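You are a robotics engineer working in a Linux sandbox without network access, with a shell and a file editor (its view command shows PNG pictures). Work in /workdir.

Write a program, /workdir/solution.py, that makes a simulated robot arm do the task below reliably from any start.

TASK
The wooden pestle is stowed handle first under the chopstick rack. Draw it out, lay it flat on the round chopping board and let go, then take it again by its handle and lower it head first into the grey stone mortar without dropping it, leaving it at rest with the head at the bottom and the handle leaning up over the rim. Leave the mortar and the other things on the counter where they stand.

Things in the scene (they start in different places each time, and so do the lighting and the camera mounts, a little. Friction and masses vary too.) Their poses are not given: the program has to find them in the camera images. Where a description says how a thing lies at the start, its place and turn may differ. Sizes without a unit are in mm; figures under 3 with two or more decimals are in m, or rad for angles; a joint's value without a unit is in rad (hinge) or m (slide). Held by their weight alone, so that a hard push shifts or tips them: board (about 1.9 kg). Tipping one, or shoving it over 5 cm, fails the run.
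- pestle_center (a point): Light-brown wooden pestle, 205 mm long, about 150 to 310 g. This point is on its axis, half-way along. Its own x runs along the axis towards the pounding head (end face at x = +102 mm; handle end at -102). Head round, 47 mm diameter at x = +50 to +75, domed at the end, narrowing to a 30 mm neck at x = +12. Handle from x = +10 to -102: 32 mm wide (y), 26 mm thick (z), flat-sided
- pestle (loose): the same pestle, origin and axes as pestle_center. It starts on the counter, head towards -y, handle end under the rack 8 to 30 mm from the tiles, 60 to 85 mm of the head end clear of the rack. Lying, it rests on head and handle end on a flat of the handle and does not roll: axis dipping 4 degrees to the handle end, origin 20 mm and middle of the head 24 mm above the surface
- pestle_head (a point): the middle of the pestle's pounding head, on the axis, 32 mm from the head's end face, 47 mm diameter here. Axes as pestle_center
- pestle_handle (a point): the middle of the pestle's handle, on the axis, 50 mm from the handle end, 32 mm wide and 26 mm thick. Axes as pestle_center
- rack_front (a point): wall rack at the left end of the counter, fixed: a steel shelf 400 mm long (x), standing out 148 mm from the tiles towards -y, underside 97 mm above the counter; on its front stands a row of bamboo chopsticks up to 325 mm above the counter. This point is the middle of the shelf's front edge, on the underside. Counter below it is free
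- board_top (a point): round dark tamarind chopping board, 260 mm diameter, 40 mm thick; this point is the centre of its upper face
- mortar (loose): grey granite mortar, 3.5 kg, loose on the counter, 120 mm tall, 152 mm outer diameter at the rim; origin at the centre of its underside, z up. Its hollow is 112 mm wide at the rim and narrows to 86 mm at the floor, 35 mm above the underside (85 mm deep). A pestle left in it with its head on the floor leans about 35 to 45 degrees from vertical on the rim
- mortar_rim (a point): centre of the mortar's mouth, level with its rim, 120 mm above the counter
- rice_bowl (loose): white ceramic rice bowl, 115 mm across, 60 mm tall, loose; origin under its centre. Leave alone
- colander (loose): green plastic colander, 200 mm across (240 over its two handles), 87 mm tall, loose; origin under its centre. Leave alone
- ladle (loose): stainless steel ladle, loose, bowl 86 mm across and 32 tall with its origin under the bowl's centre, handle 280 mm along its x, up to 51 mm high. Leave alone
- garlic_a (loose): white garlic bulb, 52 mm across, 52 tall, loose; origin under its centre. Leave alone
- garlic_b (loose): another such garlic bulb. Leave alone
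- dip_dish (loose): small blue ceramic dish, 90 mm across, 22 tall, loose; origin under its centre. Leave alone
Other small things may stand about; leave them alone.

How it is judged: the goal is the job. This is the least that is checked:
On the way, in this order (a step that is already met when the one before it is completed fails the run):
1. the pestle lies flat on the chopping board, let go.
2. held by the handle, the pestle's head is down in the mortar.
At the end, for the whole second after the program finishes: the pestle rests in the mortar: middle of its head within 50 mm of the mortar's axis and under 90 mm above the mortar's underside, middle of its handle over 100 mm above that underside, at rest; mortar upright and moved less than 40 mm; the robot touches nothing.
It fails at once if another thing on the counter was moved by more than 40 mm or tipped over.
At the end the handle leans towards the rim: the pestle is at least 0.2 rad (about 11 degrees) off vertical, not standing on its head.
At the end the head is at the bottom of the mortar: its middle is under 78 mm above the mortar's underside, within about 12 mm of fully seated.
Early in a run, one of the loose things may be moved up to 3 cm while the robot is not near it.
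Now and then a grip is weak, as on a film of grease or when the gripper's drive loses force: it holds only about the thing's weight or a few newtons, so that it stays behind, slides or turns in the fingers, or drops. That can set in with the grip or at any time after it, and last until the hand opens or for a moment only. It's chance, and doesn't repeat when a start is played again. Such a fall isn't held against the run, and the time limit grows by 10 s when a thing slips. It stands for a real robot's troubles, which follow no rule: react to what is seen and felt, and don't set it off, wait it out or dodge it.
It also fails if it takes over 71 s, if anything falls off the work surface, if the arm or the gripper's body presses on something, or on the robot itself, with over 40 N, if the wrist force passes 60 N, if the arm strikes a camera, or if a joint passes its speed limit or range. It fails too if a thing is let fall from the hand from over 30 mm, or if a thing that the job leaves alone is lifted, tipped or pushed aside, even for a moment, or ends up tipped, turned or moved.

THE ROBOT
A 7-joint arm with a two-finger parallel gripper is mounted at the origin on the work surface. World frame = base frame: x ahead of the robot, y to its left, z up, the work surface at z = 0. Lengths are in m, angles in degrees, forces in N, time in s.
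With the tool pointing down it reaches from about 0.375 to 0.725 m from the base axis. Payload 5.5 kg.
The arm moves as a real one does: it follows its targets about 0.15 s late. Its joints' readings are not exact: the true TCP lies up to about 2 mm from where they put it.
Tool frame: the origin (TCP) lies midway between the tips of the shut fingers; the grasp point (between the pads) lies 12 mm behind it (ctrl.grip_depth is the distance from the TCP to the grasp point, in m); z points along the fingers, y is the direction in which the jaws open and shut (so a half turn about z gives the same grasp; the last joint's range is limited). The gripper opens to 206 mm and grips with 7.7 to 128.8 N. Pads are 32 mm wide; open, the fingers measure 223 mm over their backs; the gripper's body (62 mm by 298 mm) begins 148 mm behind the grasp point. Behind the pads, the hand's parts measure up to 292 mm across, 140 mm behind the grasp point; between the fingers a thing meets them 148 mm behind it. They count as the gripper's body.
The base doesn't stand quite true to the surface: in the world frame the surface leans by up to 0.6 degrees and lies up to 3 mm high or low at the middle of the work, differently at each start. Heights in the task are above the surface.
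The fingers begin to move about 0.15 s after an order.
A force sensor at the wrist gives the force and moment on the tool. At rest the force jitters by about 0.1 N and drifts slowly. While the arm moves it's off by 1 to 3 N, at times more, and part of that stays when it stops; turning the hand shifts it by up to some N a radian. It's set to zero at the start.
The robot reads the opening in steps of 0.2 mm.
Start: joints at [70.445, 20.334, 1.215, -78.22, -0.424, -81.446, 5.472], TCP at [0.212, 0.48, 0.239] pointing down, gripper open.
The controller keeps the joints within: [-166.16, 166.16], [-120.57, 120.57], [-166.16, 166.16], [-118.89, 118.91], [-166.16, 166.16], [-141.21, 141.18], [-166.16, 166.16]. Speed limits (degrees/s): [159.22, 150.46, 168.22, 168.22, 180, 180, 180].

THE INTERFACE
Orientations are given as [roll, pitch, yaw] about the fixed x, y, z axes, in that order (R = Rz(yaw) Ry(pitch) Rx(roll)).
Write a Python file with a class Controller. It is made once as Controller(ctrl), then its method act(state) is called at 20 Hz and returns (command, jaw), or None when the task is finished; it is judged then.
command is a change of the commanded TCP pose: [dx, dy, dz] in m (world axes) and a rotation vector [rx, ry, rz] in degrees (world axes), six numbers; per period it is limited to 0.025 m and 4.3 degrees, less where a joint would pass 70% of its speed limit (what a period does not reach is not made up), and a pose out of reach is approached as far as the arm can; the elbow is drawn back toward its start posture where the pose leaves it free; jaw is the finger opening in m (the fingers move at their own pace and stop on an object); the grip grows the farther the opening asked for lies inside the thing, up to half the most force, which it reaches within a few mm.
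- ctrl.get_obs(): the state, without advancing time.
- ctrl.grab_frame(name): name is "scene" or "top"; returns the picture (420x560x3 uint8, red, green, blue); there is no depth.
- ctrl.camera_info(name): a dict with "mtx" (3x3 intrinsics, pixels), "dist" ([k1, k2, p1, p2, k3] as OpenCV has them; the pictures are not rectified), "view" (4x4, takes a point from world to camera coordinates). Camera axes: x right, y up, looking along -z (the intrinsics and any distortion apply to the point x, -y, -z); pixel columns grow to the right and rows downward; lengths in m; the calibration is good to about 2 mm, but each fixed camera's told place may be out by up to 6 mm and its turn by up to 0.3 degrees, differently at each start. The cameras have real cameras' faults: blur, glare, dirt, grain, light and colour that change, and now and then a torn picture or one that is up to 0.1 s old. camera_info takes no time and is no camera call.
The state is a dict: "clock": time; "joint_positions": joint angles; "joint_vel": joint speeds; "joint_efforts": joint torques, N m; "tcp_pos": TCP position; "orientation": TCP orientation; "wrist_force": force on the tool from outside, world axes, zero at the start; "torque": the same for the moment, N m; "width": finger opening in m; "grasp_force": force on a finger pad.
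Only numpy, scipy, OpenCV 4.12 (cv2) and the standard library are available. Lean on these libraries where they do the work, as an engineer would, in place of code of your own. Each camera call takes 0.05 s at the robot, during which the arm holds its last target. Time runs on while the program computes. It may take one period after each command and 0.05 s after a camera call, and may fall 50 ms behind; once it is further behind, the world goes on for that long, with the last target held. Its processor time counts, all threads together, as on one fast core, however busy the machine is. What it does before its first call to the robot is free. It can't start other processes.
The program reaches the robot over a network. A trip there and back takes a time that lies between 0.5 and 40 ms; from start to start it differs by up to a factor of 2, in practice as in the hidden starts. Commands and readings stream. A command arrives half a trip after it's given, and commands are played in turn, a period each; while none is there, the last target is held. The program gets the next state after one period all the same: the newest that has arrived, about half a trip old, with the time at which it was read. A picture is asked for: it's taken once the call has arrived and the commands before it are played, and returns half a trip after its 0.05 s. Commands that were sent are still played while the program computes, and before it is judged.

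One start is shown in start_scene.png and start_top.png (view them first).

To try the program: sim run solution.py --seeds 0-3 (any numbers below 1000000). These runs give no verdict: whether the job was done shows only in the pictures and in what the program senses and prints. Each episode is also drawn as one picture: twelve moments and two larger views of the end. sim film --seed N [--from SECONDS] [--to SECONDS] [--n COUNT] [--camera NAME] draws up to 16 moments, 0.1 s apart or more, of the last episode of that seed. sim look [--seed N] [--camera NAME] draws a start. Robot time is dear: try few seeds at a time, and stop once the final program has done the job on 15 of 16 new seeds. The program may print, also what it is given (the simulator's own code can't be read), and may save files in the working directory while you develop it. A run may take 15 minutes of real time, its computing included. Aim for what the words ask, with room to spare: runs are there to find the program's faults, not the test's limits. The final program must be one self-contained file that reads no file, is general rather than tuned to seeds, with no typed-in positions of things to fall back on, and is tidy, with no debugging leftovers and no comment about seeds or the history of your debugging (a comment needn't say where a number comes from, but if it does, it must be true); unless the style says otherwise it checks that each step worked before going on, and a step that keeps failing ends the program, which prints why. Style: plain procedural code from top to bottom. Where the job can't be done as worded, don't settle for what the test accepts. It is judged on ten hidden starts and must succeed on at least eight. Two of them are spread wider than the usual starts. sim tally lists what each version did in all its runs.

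View /workdir/start_scene.png

View /workdir/start_top.png

```bash
cd /workdir; ls -la; sim --help; sim run --help; sim look --help; sim film --help; nproc; python3 -c "import numpy, scipy, cv2; print(numpy.__version__, scipy.__version__, cv2.__version__)"
```

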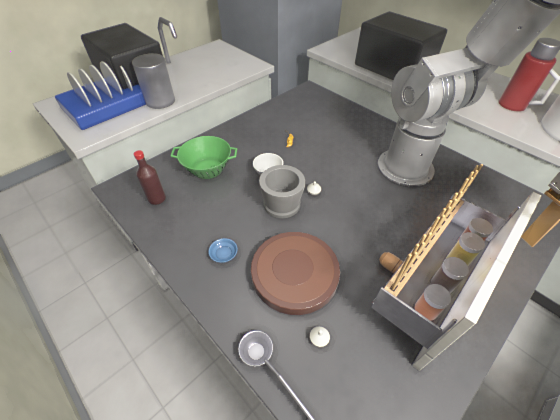

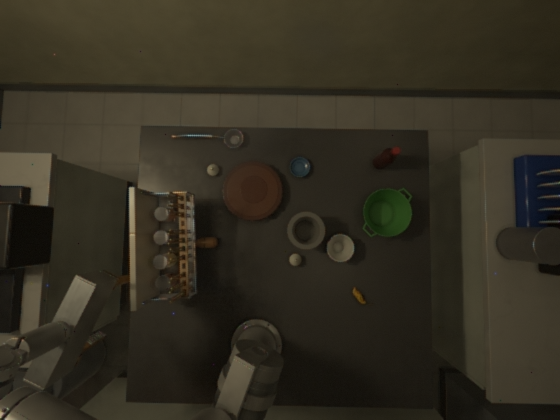

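```text
total 532
drwxr-xr-x  3 agent agent   4096 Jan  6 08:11 .
drwxr-xr-x 23 root  root    4096 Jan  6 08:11 ..
drwxr-xr-x  2 agent agent   4096 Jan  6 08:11 pics
-rw-r--r--  1 agent agent 308913 Jan  1  1970 start_scene.png
-rw-r--r--  1 agent agent 219451 Jan  1  1970 start_top.png
usage: sim [-h] {run,look,film,tally} ...

positional arguments:
  {run,look,film,tally}

options:
  -h, --help            show this help message and exit
usage: sim run [-h] [--seeds SEEDS] [--film] program

positional arguments:
  program

options:
  -h, --help     show this help message and exit
  --seeds SEEDS
  --film
usage: sim look [-h] [--seed SEED] [--camera CAMERA]

options:
  -h, --help       show this help message and exit
  --seed SEED
  --camera CAMERA
usage: sim film [-h] [--seed SEED] [--from START] [--to STOP] [--n N]
                [--camera CAMERA]

options:
  -h, --help       show this help message and exit
  --seed SEED
  --from START
  --to STOP
  --n N
  --camera CAMERA
4
2.3.5 1.16.1 4.12.0
```

```bash
cd /workdir; mkdir -p data; cat > probe.py <<'E'
import numpy as np, pickle, time, os
class Controller:
    def __init__(s, ctrl):
        s.c=ctrl
    def act(s, st):
        c=s.c
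        d={'st':st,'gd':c.grip_depth}
        for n in('scene','top'):
            d[n]=[c.grab_frame(n) for i in range(4)]
            d[n+'_i']=c.camera_info(n)
        print(st, c.grip_depth, d['scene_i'], d['top_i'], [a for a in dir(c) if a[0]!='_'])
        pickle.dump(d,open('/workdir/data/p%d.pkl'%time.time_ns(),'wb'))
        return None
E
time sim run probe.py --seeds 0-1; ls data pics; sim look --seed 2; sim tally
```

```text
seed 0: ran (1.75 s)
  peaks (forces smoothed over 0.04 s; joint_speed as a share of its limit): {'wrist_N': 0.03, 'joint_speed': 0.0}
  printed:
    {'clock': 0.0, 'joint_positions': array([ 70.4443501 ,  20.34969315,   1.2196651 , -78.26171817,
            -0.42010733, -81.44806424,   5.47330188]), 'joint_vel': array([-0.03707619, -0.01352592, -0.03297273,  0.01420826,  0.01202919,
            0.04399984,  0.00899604]), 'joint_efforts': array([-9.31280596e-02, -6.44983970e+01, -3.70526476e+00,  2.87832436e+01,
           -2.15890183e+00, -1.53510112e-02,  4.12528211e-02]), 'tcp_pos': array([0.21183508, 0.47994055, 0.23810471]), 'orientation': array([-1.79996553e+02,  5.55877106e-02,  6.61774903e+01]), 'wrist_force': array([0., 0., 0.]), 'torque': array([-0.00206708, -0.00133706, -0.00310921]), 'grasp_force': 0.0, 'width': 0.205671} 0.0115 {'mtx': array([[321.72,   0.  , 279.5 ],
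           [  0.  , 321.72, 209.5 ],
           [  0.  ,   0.  ,   1.  ]]), 'dist': array([0., 0., 0., 0., 0.]), 'view': array([[-0.73188986,  0.68131921,  0.01188964,  0.49415152],
           [-0.52219482, -0.57199332,  0.63256321,  0.18425736],
           [ 0.43777826,  0.45675789,  0.77441747, -1.27247275],
           [ 0.        ,  0.        ,  0.        ,  1.        ]])} {'mtx': array([[303.6075    ,   0.        , 281.73416667],
           [  0.        , 303.6075    , 205.93      ],
           [  0.        ,   0.        ,   1.        ]]), 'dist': array([0., 0., 0., 0., 0.]), 'view': array([[-0.00734831, -0.99996605, -0.00372867, -0.11671782],
           [ 0.996021  , -0.0076504 ,  0.0887899 , -0.60051794],
           [-0.08881541, -0.00306138,  0.9960434 , -1.26641295],
           [ 0.        ,  0.        ,  0.        ,  1.        ]])} ['IKError', 'camera_info', 'get_obs', 'grab_frame', 'grip_depth']
seed 1: ran (1.74 s)
  peaks (forces smoothed over 0.04 s; joint_speed as a share of its limit): {'wrist_N': 0.03, 'joint_speed': 0.0}
  printed:
    {'clock': 0.0, 'joint_positions': array([ 70.4456725 ,  20.350405  ,   1.21835708, -78.26285605,
            -0.41973885, -81.44553977,   5.47133113]), 'joint_vel': array([-0.03189268,  0.00064151,  0.04494384,  0.05630705,  0.0255666 ,
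            0.01152382,  0.02250395]), 'joint_efforts': array([-5.99425745e-01, -7.30980251e+01, -3.77605029e+00,  2.89324652e+01,
           -2.16173991e+00,  6.37498172e-02,  4.05310559e-02]), 'tcp_pos': array([0.2118342 , 0.47994818, 0.23809172]), 'orientation': array([-1.79996562e+02,  5.49181935e-02,  6.61795100e+01]), 'wrist_force': array([0., 0., 0.]), 'torque': array([ 0.0030682 , -0.00701991,  0.00207691]), 'grasp_force': 0.0, 'width': 0.205671} 0.0115 {'mtx': array([[321.72,   0.  , 279.5 ],
           [  0.  , 321.72, 209.5 ],
           [  0.  ,   0.  ,   1.  ]]), 'dist': array([0., 0., 0., 0., 0.]), 'view': array([[-0.70571221,  0.70841242,  0.0110508 ,  0.47744349],
           [-0.5373178 , -0.54530598,  0.64337468,  0.20775032],
           [ 0.46180068,  0.44809957,  0.76547169, -1.24682093],
           [ 0.        ,  0.        ,  0.        ,  1.        ]])} {'mtx': array([[303.6075    ,   0.        , 281.73416667],
           [  0.        , 303.6075    , 205.93      ],
           [  0.        ,   0.        ,   1.        ]]), 'dist': array([0., 0., 0., 0., 0.]), 'view': array([[-2.01293862e-02, -9.99794841e-01, -2.25453621e-03,
            -9.39138721e-02],
           [ 9.95768444e-01, -2.02504562e-02,  8.96388636e-02,
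            -5.97774449e-01],
           [-8.96661288e-02, -4.40620709e-04,  9.95971782e-01,
            -1.28533140e+00],
           [ 0.00000000e+00,  0.00000000e+00,  0.00000000e+00,
             1.00000000e+00]])} ['IKError', 'camera_info', 'get_obs', 'grab_frame', 'grip_depth']
2 run
data:
p1799223122031418962.pkl
p1799223122300505446.pkl

pics:
picture: /workdir/pics/look_1.png
version 1, probe.py: 2 runs, on seeds 0-1; peak wrist force 0 N, highest fall 0 mm, largest shift of a thing to be left alone 0 mm
The program as it stands hasn't run.

real	0m9.190s
user	0m0.030s
sys	0m0.013s
```

```bash
cd /workdir; for s in 3 4 5 6 7 8 9 10; do sim look --seed $s; done; ls -la pics; python3 -c "
import cv2
print(cv2.imread('pics/look_1.png').shape)"; sim look --seed 2 --camera top;  sim look --seed 2 --camera xx
```

View /workdir/pics/look_1.png

```text
picture: /workdir/pics/look_2.png
picture: /workdir/pics/look_3.png
picture: /workdir/pics/look_4.png
picture: /workdir/pics/look_5.png
picture: /workdir/pics/look_6.png
picture: /workdir/pics/look_7.png
picture: /workdir/pics/look_8.png
picture: /workdir/pics/look_9.png
total 3120
drwxr-xr-x 2 agent agent   4096 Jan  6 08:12 .
drwxr-xr-x 4 agent agent   4096 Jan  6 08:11 ..
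-rw-r--r-- 1 agent agent 291453 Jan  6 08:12 look_1.png
-rw-r--r-- 1 agent agent 299051 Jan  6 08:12 look_2.png
-rw-r--r-- 1 agent agent 295608 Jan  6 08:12 look_3.png
-rw-r--r-- 1 agent agent 509599 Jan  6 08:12 look_4.png
-rw-r--r-- 1 agent agent 441095 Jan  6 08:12 look_5.png
-rw-r--r-- 1 agent agent 291531 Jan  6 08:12 look_6.png
-rw-r--r-- 1 agent agent 297562 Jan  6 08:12 look_7.png
-rw-r--r-- 1 agent agent 370651 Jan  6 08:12 look_8.png
-rw-r--r-- 1 agent agent 365293 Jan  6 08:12 look_9.png
(420, 560, 3)
picture: /workdir/pics/look_10.png
refused: cameras: scene, top
```

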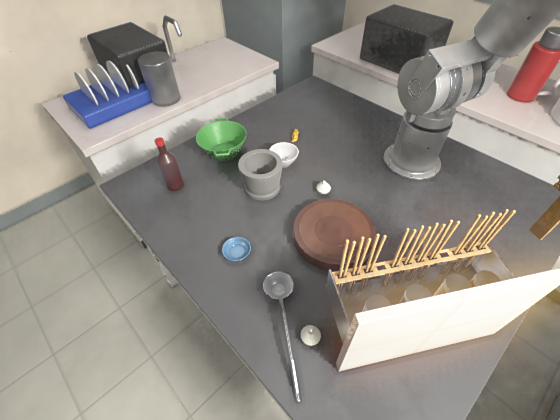

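```bash
cd /workdir; for s in 3 4 5 6 7 8 9 10; do sim look --seed $s --camera top; done >/dev/null; python3 -c "
import cv2,numpy as np
r=lambda i:cv2.imread('pics/look_%d.png'%i)
a=[r(i) for i in range(1,10)]
cv2.imwrite('m1.png',np.vstack([np.hstack(a[i:i+3]) for i in (0,3,6)]))
a=[r(i) for i in range(10,19)]
cv2.imwrite('m2.png',np.vstack([np.hstack(a[i:i+3]) for i in (0,3,6)]))
"
```

View /workdir/m1.png

View /workdir/m2.png

```text
[ WARN:0@0.194] global loadsave.cpp:275 findDecoder imread_('pics/look_11.png'): can't open/read file: check file path/integrity
Traceback (most recent call last):
  File "<string>", line 7, in <module>
    cv2.imwrite('m2.png',np.vstack([np.hstack(a[i:i+3]) for i in (0,3,6)]))
                                    ~~~~~~~~~^^^^^^^^^^
ValueError: all the input arrays must have same number of dimensions, but the array at index 0 has 3 dimension(s) and the array at index 1 has 1 dimension(s)
```

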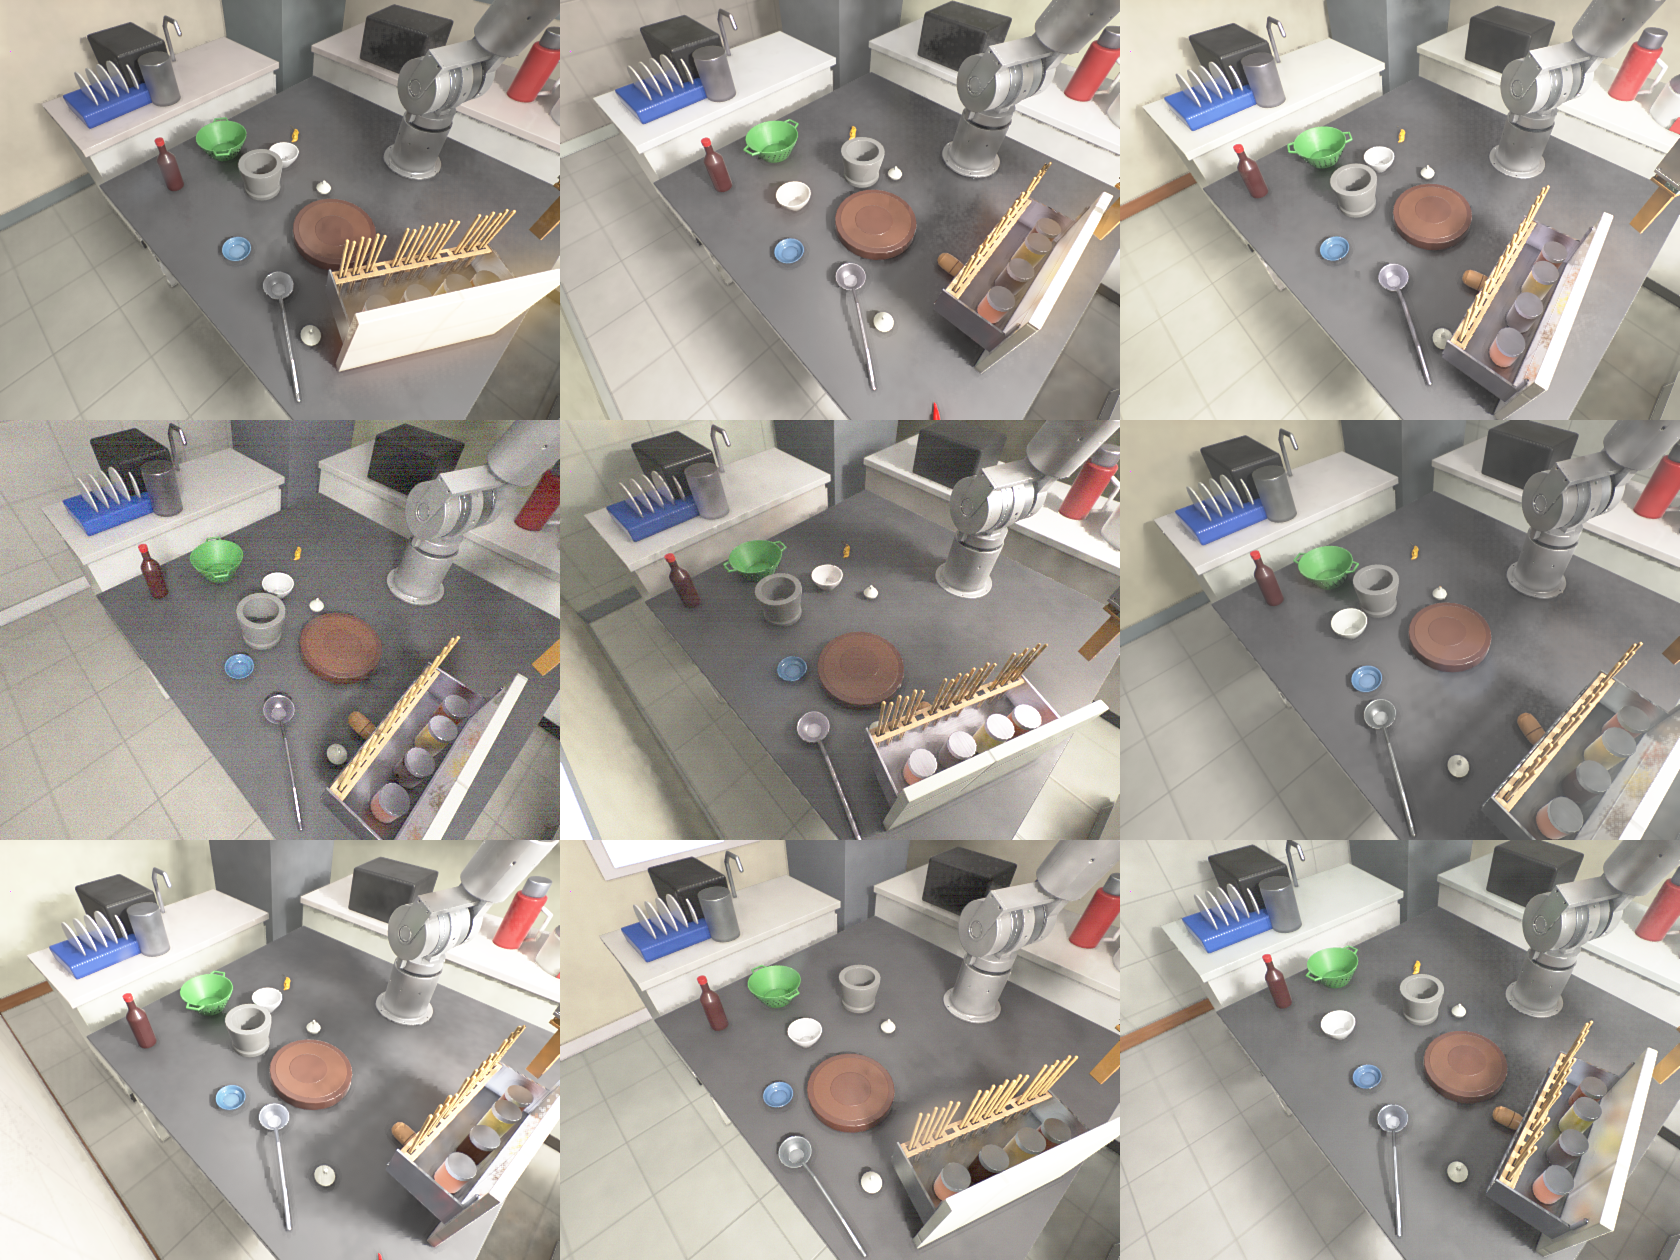

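```text
The path /workdir/m2.png does not exist. Please provide a valid path.
```

```bash
cd /workdir; ls -la pics; sim look --seed 3 --camera top
```

```text
total 5664
drwxr-xr-x 2 agent agent   4096 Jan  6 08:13 .
drwxr-xr-x 4 agent agent   4096 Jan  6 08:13 ..
-rw-r--r-- 1 agent agent 291453 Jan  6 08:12 look_1.png
-rw-r--r-- 1 agent agent 342662 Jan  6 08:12 look_10.png
-rw-r--r-- 1 agent agent 274882 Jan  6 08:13 look_12.png
-rw-r--r-- 1 agent agent 233137 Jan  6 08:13 look_13.png
-rw-r--r-- 1 agent agent 233727 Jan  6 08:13 look_14.png
-rw-r--r-- 1 agent agent 345907 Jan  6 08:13 look_15.png
-rw-r--r-- 1 agent agent 230104 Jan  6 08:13 look_16.png
-rw-r--r-- 1 agent agent 231604 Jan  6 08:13 look_17.png
-rw-r--r-- 1 agent agent 410319 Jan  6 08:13 look_18.png
-rw-r--r-- 1 agent agent 281663 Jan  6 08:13 look_19.png
-rw-r--r-- 1 agent agent 299051 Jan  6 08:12 look_2.png
-rw-r--r-- 1 agent agent 295608 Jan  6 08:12 look_3.png
-rw-r--r-- 1 agent agent 509599 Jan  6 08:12 look_4.png
-rw-r--r-- 1 agent agent 441095 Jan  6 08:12 look_5.png
-rw-r--r-- 1 agent agent 291531 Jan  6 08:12 look_6.png
-rw-r--r-- 1 agent agent 297562 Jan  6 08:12 look_7.png
-rw-r--r-- 1 agent agent 370651 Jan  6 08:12 look_8.png
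-rw-r--r-- 1 agent agent 365293 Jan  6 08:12 look_9.png
picture: /workdir/pics/look_20.png
```

```bash
cd /workdir; python3 -c "
import cv2,numpy as np
r=lambda i:cv2.resize(cv2.imread('pics/look_%d.png'%i)[100:420,80:460],None,fx=1.6,fy=1.6,interpolation=cv2.INTER_CUBIC)
a=[r(i) for i in [10]+list(range(12,20))]
cv2.imwrite('m2.png',np.vstack([np.hstack(a[i:i+3]) for i in (0,3,6)]))
"
```

View /workdir/m2.png

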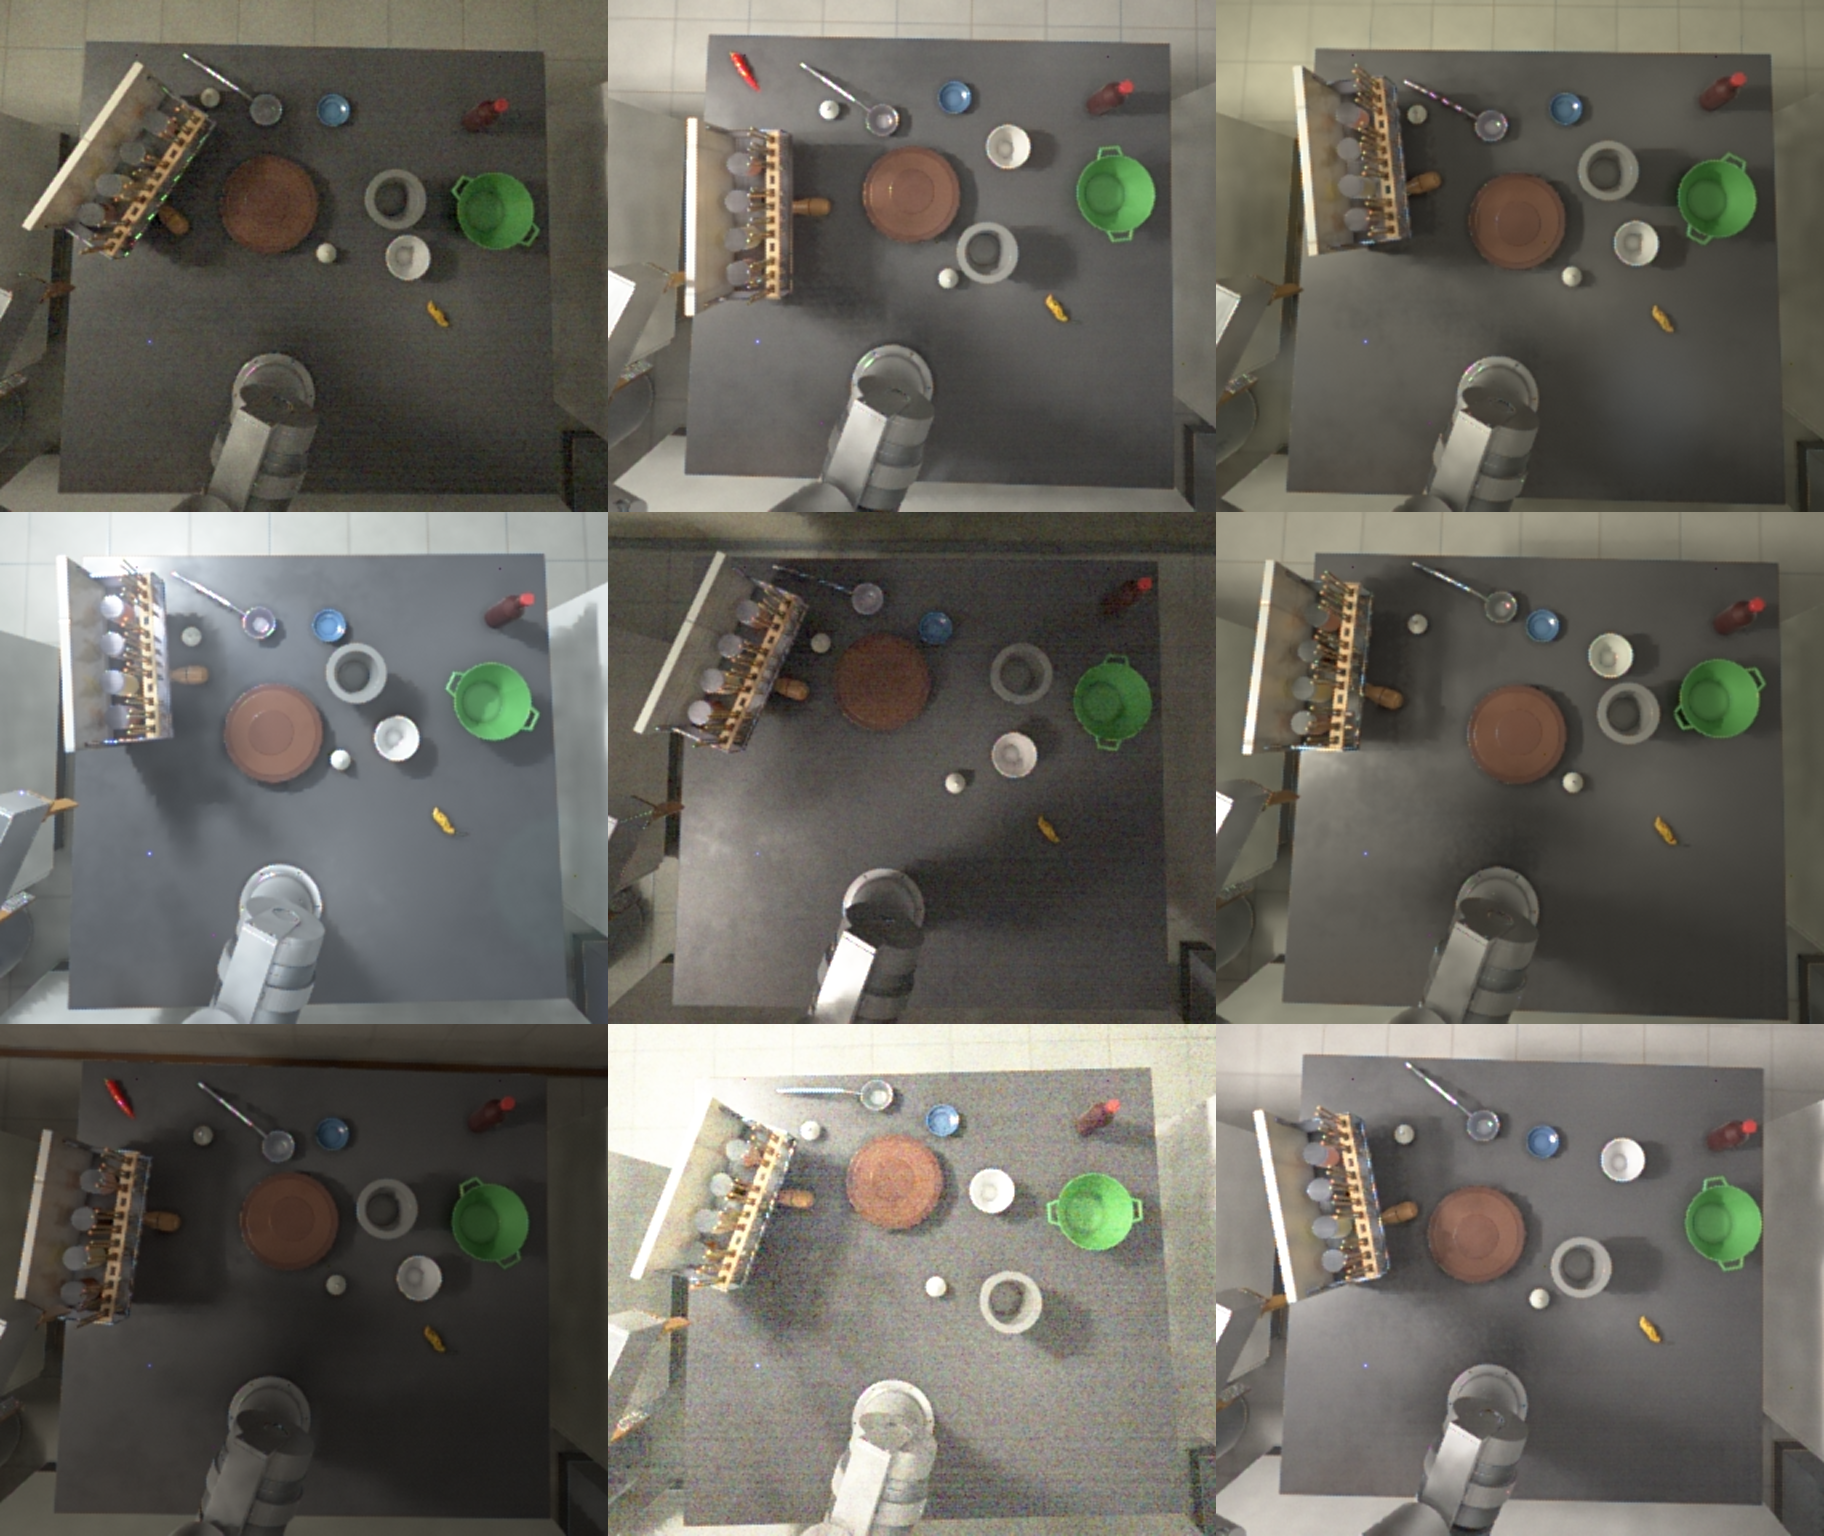

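```bash
cd /workdir; rm data/*; cat > probe.py <<'E'
import numpy as np, pickle, time, os
class Controller:
    def __init__(s, ctrl):
        s.c=ctrl
    def act(s, st):
        c=s.c
        d={'st':st}
        for n in('scene','top'):
            d[n]=[c.grab_frame(n) for i in range(6)]
            d[n+'_i']=c.camera_info(n)
        f='/workdir/data/p%d.pkl'%time.time_ns()
        print(f, c.get_obs()['clock'])
        pickle.dump(d,open(f,'wb'))
        return None
E
sim run probe.py --seeds 0-19 > probe.log; python3 - <<'E'
import re,os
t=open('probe.log').read()
for s,f in re.findall(r'seed (\d+):.*?(/workdir/data/p\d+\.pkl)',t,re.S): os.rename(f,'data/s%02d.pkl'%int(s))
E
head -8 probe.log; ls data
cat > probe2.py <<'E'
import numpy as np, pickle, time
from scipy.spatial.transform import Rotation as Ro
class Controller:
    def __init__(s, ctrl):
        s.c=ctrl; s.g=None; s.log=[]; s.fr=[]
    def go(s,p,R,jaw,v=.012,w=3.):
        p=np.array(p);n=int(max(np.linalg.norm(p-s.p)/v,np.degrees((R*s.R.inv()).magnitude())/w)*1.5)+2
        dp=p-s.p;dr=np.degrees((R*s.R.inv()).as_rotvec())
        u=np.linspace(0,1,n+1);u=np.diff(u*u*(3-2*u))
        for k in u: yield np.r_[dp*k,dr*k],jaw
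        s.p=p;s.R=R
        for i in range(10): yield np.zeros(6),jaw
        print(s.st['clock'],np.round(s.st['tcp_pos']-p,4),np.round(np.degrees((Ro.from_euler('xyz',s.st['orientation'],degrees=True)*R.inv()).as_rotvec()),2),np.round(s.st['joint_positions']),np.round(s.st['wrist_force'],2),np.round(s.st['torque'],3),s.st['width'])
        s.fr.append((s.st,s.c.grab_frame('scene'),s.c.grab_frame('top')))
    def run(s):
        s.p=s.st['tcp_pos'].copy();s.R=Ro.from_euler('xyz',s.st['orientation'],degrees=True)
        T=lambda yaw,t:Ro.from_euler('z',yaw,degrees=True)*Ro.from_euler('y',t,degrees=True)*Ro.from_euler('x',180,degrees=True)
        yield from s.go(s.p+[0,0,.16],s.R,.09)
        yield from s.go([.45,.1,.38],T(90,0),.09)
        yield from s.go([.45,.1,.2],T(90,-30),.09)
        yield from s.go([.5,-.05,.22],T(60,30),.09)
        yield from s.go([.45,-.2,.25],T(0,-25),.03)
        pickle.dump((s.log,s.fr,s.c.camera_info('scene'),s.c.camera_info('top')),open('/workdir/data/kin.pkl','wb'))
    def act(s, st):
        s.st=st
        if s.g is None: s.g=s.run()
        r=next(s.g,None)
        s.log.append((st,r))
        return r
E
sim run probe2.py --seeds 0
```

```text
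seed 0: ran (2.05 s, 0.08 s of it while the program computed)
  peaks (forces smoothed over 0.04 s; joint_speed as a share of its limit): {'wrist_N': 0.03, 'joint_speed': 0.0}
  printed:
    /workdir/data/p1799223283827573441.pkl 0.6667
seed 1: ran (1.96 s)
  peaks (forces smoothed over 0.04 s; joint_speed as a share of its limit): {'wrist_N': 0.04, 'joint_speed': 0.0}
  printed:
    /workdir/data/p1799223284478099596.pkl 0.6583
s00.pkl
s01.pkl
s02.pkl
s03.pkl
s04.pkl
s05.pkl
s06.pkl
s07.pkl
s08.pkl
s09.pkl
s10.pkl
s11.pkl
s12.pkl
s13.pkl
s14.pkl
s15.pkl
s16.pkl
s17.pkl
s18.pkl
s19.pkl
seed 0: ran (13.39 s)
  peaks (forces smoothed over 0.04 s; joint_speed as a share of its limit): {'wrist_N': 1.97, 'joint_speed': 0.37}
  printed:
    1.6 [0.0001 0.0007 0.001 ] [ 0.14 -0.04  0.01] [  67.   21.    7.  -52.   -3. -107.    7.] [-0.11  0.48 -0.06] [ 0.004  0.009 -0.009] 0.09003699999999999
    5.1167 [ 0.001   0.0029 -0.0001] [0.25 0.03 0.2 ] [  22.   14.   -5.  -65.    1. -101.  -73.] [-2.97  0.14 -0.16] [0.006 0.093 0.015] 0.09003699999999999
    6.9333 [0.0007 0.0026 0.0007] [ 0.19 -0.07  0.2 ] [  -8.   19.   -6.  -92.   32.  -78. -113.] [-2.52 -0.33  3.43] [-1.093  0.1    0.056] 0.09003699999999999
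    9.3 [-0.0002 -0.0014  0.0013] [-0.07 -0.11 -0.16] [ 20.  38.  -5. -66. -18. -97. -43.] [ 0.05 -1.35 -2.67] [ 0.945 -0.599  0.016] 0.09003699999999999
    11.975 [0.0006 0.0009 0.0003] [ 0.03 -0.05  0.04] [  -8.    1.  -22. -105.   16.  -53.  -37.] [ 4.66 -4.52  2.39] [-0.082  0.8   -0.101] 0.030071999999999998
seed 0 drawn, picture: /workdir/pics/film_23_0.png
1 run
```

View /workdir/pics/film_23_0.png

```bash
cd /workdir; cat > kin.py <<'E'
import pickle,numpy as np,cv2
from scipy.spatial.transform import Rotation as Ro
from scipy.optimize import least_squares
log,fr,ci,ct=pickle.load(open('data/kin.pkl','rb'))
cv2.imwrite('m1.png',np.vstack([np.hstack([f[k] for f in fr[1:]]) for k in(1,2)])[...,::-1])
Q=np.radians([l[0]['joint_positions'] for l in log]);P=np.array([l[0]['tcp_pos'] for l in log]);R=Ro.from_euler('xyz',[l[0]['orientation'] for l in log],degrees=True)
import itertools
def fk(q,x,sg):
    p=np.zeros((len(q),3));r=Ro.identity(len(q))
    for i,ax in enumerate('zyzyzyz'):
        p=p+r.apply(x[3*i:3*i+3]);r=r*Ro.from_euler(ax,sg[i]*q[:,i])
    return p+r.apply(x[21:24]),r*Ro.from_euler('z',x[24])
for sg in itertools.product([1,-1],repeat=7):
    _,r=fk(Q,np.zeros(25),sg);d=(r.inv()*R);e=(d*d[0].inv()).magnitude().max()
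    if e<.05:
        print(sg,e,d[0].as_euler('xyz',degrees=True));x0=np.zeros(25)
        s=least_squares(lambda x:np.r_[(fk(Q,x,sg)[0]-P).ravel(),1e-4*x],x0);print(np.round(s.x[:24].reshape(-1,3),4),np.abs(s.fun).max())
for l in log[25:140:2]: print(round(l[0]['clock'],2),np.round(l[0]['tcp_pos'],4),np.round(l[0]['wrist_force'],2),np.round(l[0]['torque'],3))
print([ (round(l[0]['clock'],2),round(l[0]['width'],3)) for l in log[:30]])
for c in(ci,ct): print(np.linalg.inv(c['view'])[:3,3])
E
python3 kin.py
```

View /workdir/m1.png

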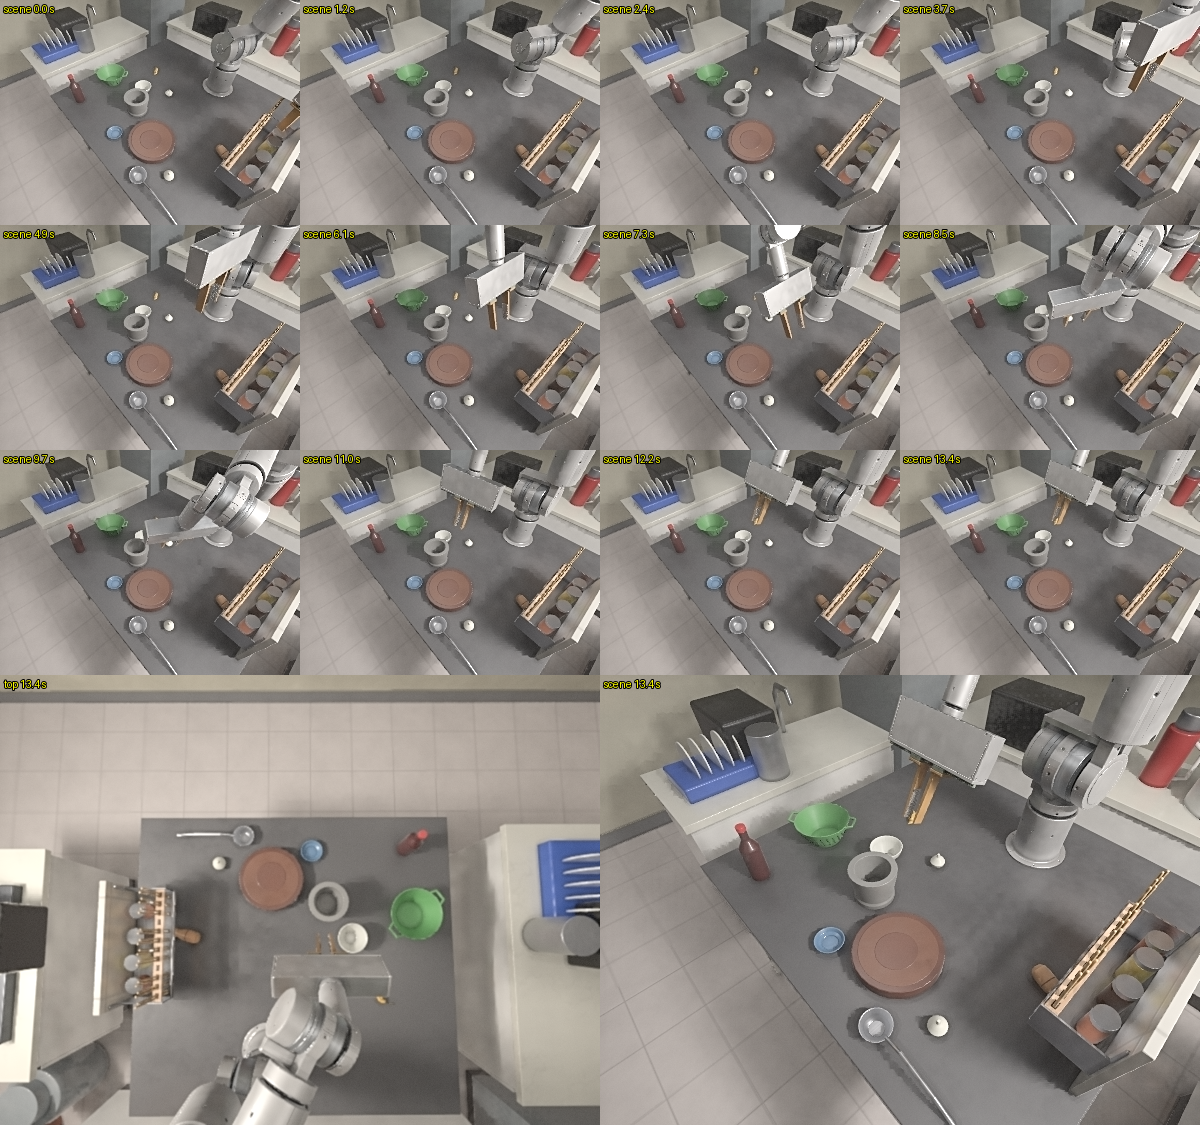

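```text
(1, 1, 1, -1, 1, -1, 1) 1.4642555611904046e-15 [-1.27222187e-14  2.54444375e-14 -1.80000000e+02]
[[-0.     -0.      0.1665]
 [ 0.      0.0499  0.1665]
 [-0.      0.0499  0.2291]
 [ 0.     -0.0413  0.2291]
 [-0.     -0.0413  0.1827]
 [ 0.     -0.0319  0.1827]
 [ 0.     -0.0319  0.2346]
 [-0.      0.      0.2346]] 2.3461999118144973e-05
1.25 [0.2114 0.4829 0.401 ] [-0.1   0.33  1.15] [ 0.017 -0.004 -0.003]
1.35 [0.2115 0.4815 0.4002] [-0.23  0.19 -0.55] [-0.022  0.012  0.011]
1.45 [0.2119 0.4811 0.3997] [-0.04 -0.01  0.03] [ 0.001 -0.01   0.004]
1.55 [0.212  0.4808 0.3993] [-0.08  0.27  0.01] [ 0.004  0.007 -0.006]
1.77 [0.2119 0.4804 0.3987] [ 0.    0.3  -0.27] [ 0.008 -0.003 -0.001]
1.87 [0.2121 0.4802 0.3985] [0.   0.36 0.13] [ 0.031  0.008 -0.01 ]
1.97 [0.2127 0.4786 0.3974] [0.2  0.16 0.37] [ 0.061  0.037 -0.004]
2.07 [0.2143 0.4739 0.3951] [-0.3  -0.25 -0.89] [0.023 0.048 0.002]
2.17 [0.2183 0.4681 0.3948] [-0.85  1.01 -0.86] [ 0.103  0.022 -0.006]
2.27 [0.2239 0.4599 0.3959] [-0.75  1.24  0.61] [0.07  0.056 0.004]
2.37 [0.2311 0.4492 0.3967] [-1.    0.49 -0.26] [ 0.015  0.025 -0.007]
2.47 [0.2386 0.4371 0.3964] [-0.62  0.94  0.14] [0.047 0.037 0.001]
2.57 [0.2469 0.4236 0.3956] [-0.69  0.22  0.51] [ 0.047  0.038 -0.   ]
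2.67 [0.2562 0.4085 0.3948] [-0.7   0.6  -0.39] [0.057 0.041 0.007]
2.77 [0.2663 0.3922 0.3941] [ 0.51  2.24 -1.36] [ 0.042  0.048 -0.002]
2.87 [0.277  0.3749 0.3933] [-0.69 -0.4   0.37] [ 0.037  0.04  -0.004]
2.97 [0.2883 0.3568 0.3925] [-0.36  0.94  0.96] [0.033 0.035 0.002]
3.07 [0.2999 0.338  0.3916] [-1.3   1.32  0.4 ] [0.022 0.036 0.   ]
3.17 [0.3119 0.3188 0.3907] [-1.99  0.15 -0.89] [0.025 0.028 0.009]
3.27 [0.324  0.2993 0.3898] [-0.76  0.07  0.89] [0.014 0.051 0.007]
3.37 [0.3362 0.2796 0.3889] [-1.5  -0.94 -0.25] [ 0.001  0.046 -0.004]
3.47 [0.3484 0.2601 0.388 ] [-1.48  0.04 -0.06] [0.012 0.051 0.003]
3.57 [0.3603 0.2408 0.3871] [-1.32 -1.5  -0.38] [0.021 0.034 0.006]
3.67 [0.3719 0.2219 0.3871] [-2.08 -0.02 -0.57] [0.019 0.032 0.001]
3.77 [0.3823 0.2031 0.387 ] [-1.49 -0.56  0.93] [-0.021  0.052  0.016]
3.87 [0.3917 0.1849 0.3856] [-1.05  0.23 -0.62] [-0.025  0.08   0.002]
3.97 [0.4015 0.1686 0.3845] [-2.32 -0.15 -0.71] [-0.018  0.058  0.001]
4.07 [0.4111 0.1537 0.3838] [-1.85 -0.79  1.5 ] [-0.022  0.05   0.002]
4.17 [0.4198 0.1401 0.3833] [-2.17 -1.84  0.01] [-0.027  0.049 -0.003]
4.27 [0.4275 0.128  0.3827] [-1.79 -0.94  0.5 ] [-0.002  0.056  0.003]
4.37 [0.4342 0.1172 0.3822] [-2.98  0.2  -0.6 ] [-0.034  0.052  0.004]
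4.47 [0.4399 0.1079 0.3819] [-2.35  0.5  -0.92] [-0.054  0.068  0.002]
4.57 [0.4447 0.1014 0.3817] [-1.76 -0.64 -0.53] [-0.105  0.061  0.008]
4.67 [0.4484 0.0992 0.3812] [-2.05 -1.14 -0.39] [-0.062  0.042  0.015]
4.77 [0.4498 0.0999 0.3806] [-2.61 -0.65 -0.11] [-0.005  0.048  0.006]
4.87 [0.4501 0.1012 0.3803] [-2.43 -0.2   0.11] [-0.003  0.093  0.013]
4.97 [0.4504 0.1023 0.3801] [-2.47  0.09  0.12] [0.005 0.088 0.003]
5.07 [0.4507 0.103  0.3799] [-2.62  0.09 -0.44] [0.032 0.101 0.009]
5.28 [0.4514 0.1017 0.3795] [-2.21 -0.14 -0.15] [-0.009  0.074  0.011]
5.38 [0.4505 0.1008 0.3793] [-2.14  1.26  0.44] [0.105 0.027 0.009]
5.48 [0.451  0.0996 0.3766] [-2.76 -1.33  2.03] [-0.103  0.065 -0.003]
5.58 [0.4512 0.1038 0.3671] [-3.03  1.62  2.37] [0.089 0.079 0.011]
5.68 [0.4502 0.104  0.3524] [-1.66  1.78  2.98] [-0.119  0.089  0.017]
5.78 [0.4494 0.1031 0.3342] [-1.97 -1.68  2.8 ] [-0.262  0.087  0.025]
5.88 [0.4487 0.1025 0.3137] [-1.98 -1.34  3.08] [-0.42   0.045  0.015]
5.98 [0.4481 0.1022 0.2938] [-1.47  0.32  3.18] [-0.55   0.12   0.035]
6.08 [0.448  0.1019 0.2726] [-2.54  0.8   2.05] [-0.704  0.108  0.037]
6.18 [0.4478 0.1014 0.2513] [-3.17 -0.77  3.45] [-0.874  0.099  0.044]
6.28 [0.4476 0.1    0.2322] [-4.2  -0.74  2.2 ] [-0.974  0.09   0.042]
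6.38 [0.4475 0.0972 0.2166] [-2.74 -1.84  1.52] [-1.175  0.106  0.052]
6.48 [0.4474 0.0963 0.2061] [-3.36 -1.69  1.24] [-1.209  0.102  0.052]
6.58 [0.4479 0.0968 0.2016] [-3.17 -1.52  1.61] [-1.222  0.133  0.06 ]
6.68 [0.4494 0.0988 0.2014] [-1.43 -0.65  3.51] [-1.09   0.067  0.039]
6.78 [0.4504 0.1009 0.2013] [-2.68 -0.53  2.97] [-1.082  0.088  0.057]
6.88 [0.4508 0.1022 0.201 ] [-2.26 -0.3   3.5 ] [-1.083  0.084  0.045]
7.1 [0.4502 0.1023 0.1998] [-2.49 -0.25  3.14] [-1.115  0.105  0.067]
7.2 [0.4502 0.1009 0.1999] [-2.65 -0.33  2.99] [-1.097  0.085  0.049]
7.3 [0.4502 0.0969 0.1995] [-2.34 -0.62  2.52] [-1.106  0.068  0.033]
[(0.0, 0.206), (0.05, 0.206), (0.1, 0.206), (0.15, 0.206), (0.2, 0.201), (0.25, 0.192), (0.3, 0.18), (0.35, 0.168), (0.4, 0.155), (0.45, 0.142), (0.5, 0.129), (0.55, 0.117), (0.6, 0.104), (0.65, 0.095), (0.7, 0.092), (0.75, 0.091), (0.8, 0.09), (0.85, 0.09), (0.9, 0.09), (0.95, 0.09), (1.0, 0.09), (1.05, 0.09), (1.1, 0.09), (1.15, 0.09), (1.2, 0.09), (1.25, 0.09), (1.3, 0.09), (1.35, 0.09), (1.4, 0.09), (1.45, 0.09)]
[1.01494363 0.34993102 0.86299542]
[ 0.48479381 -0.12518502  1.31428699]
```

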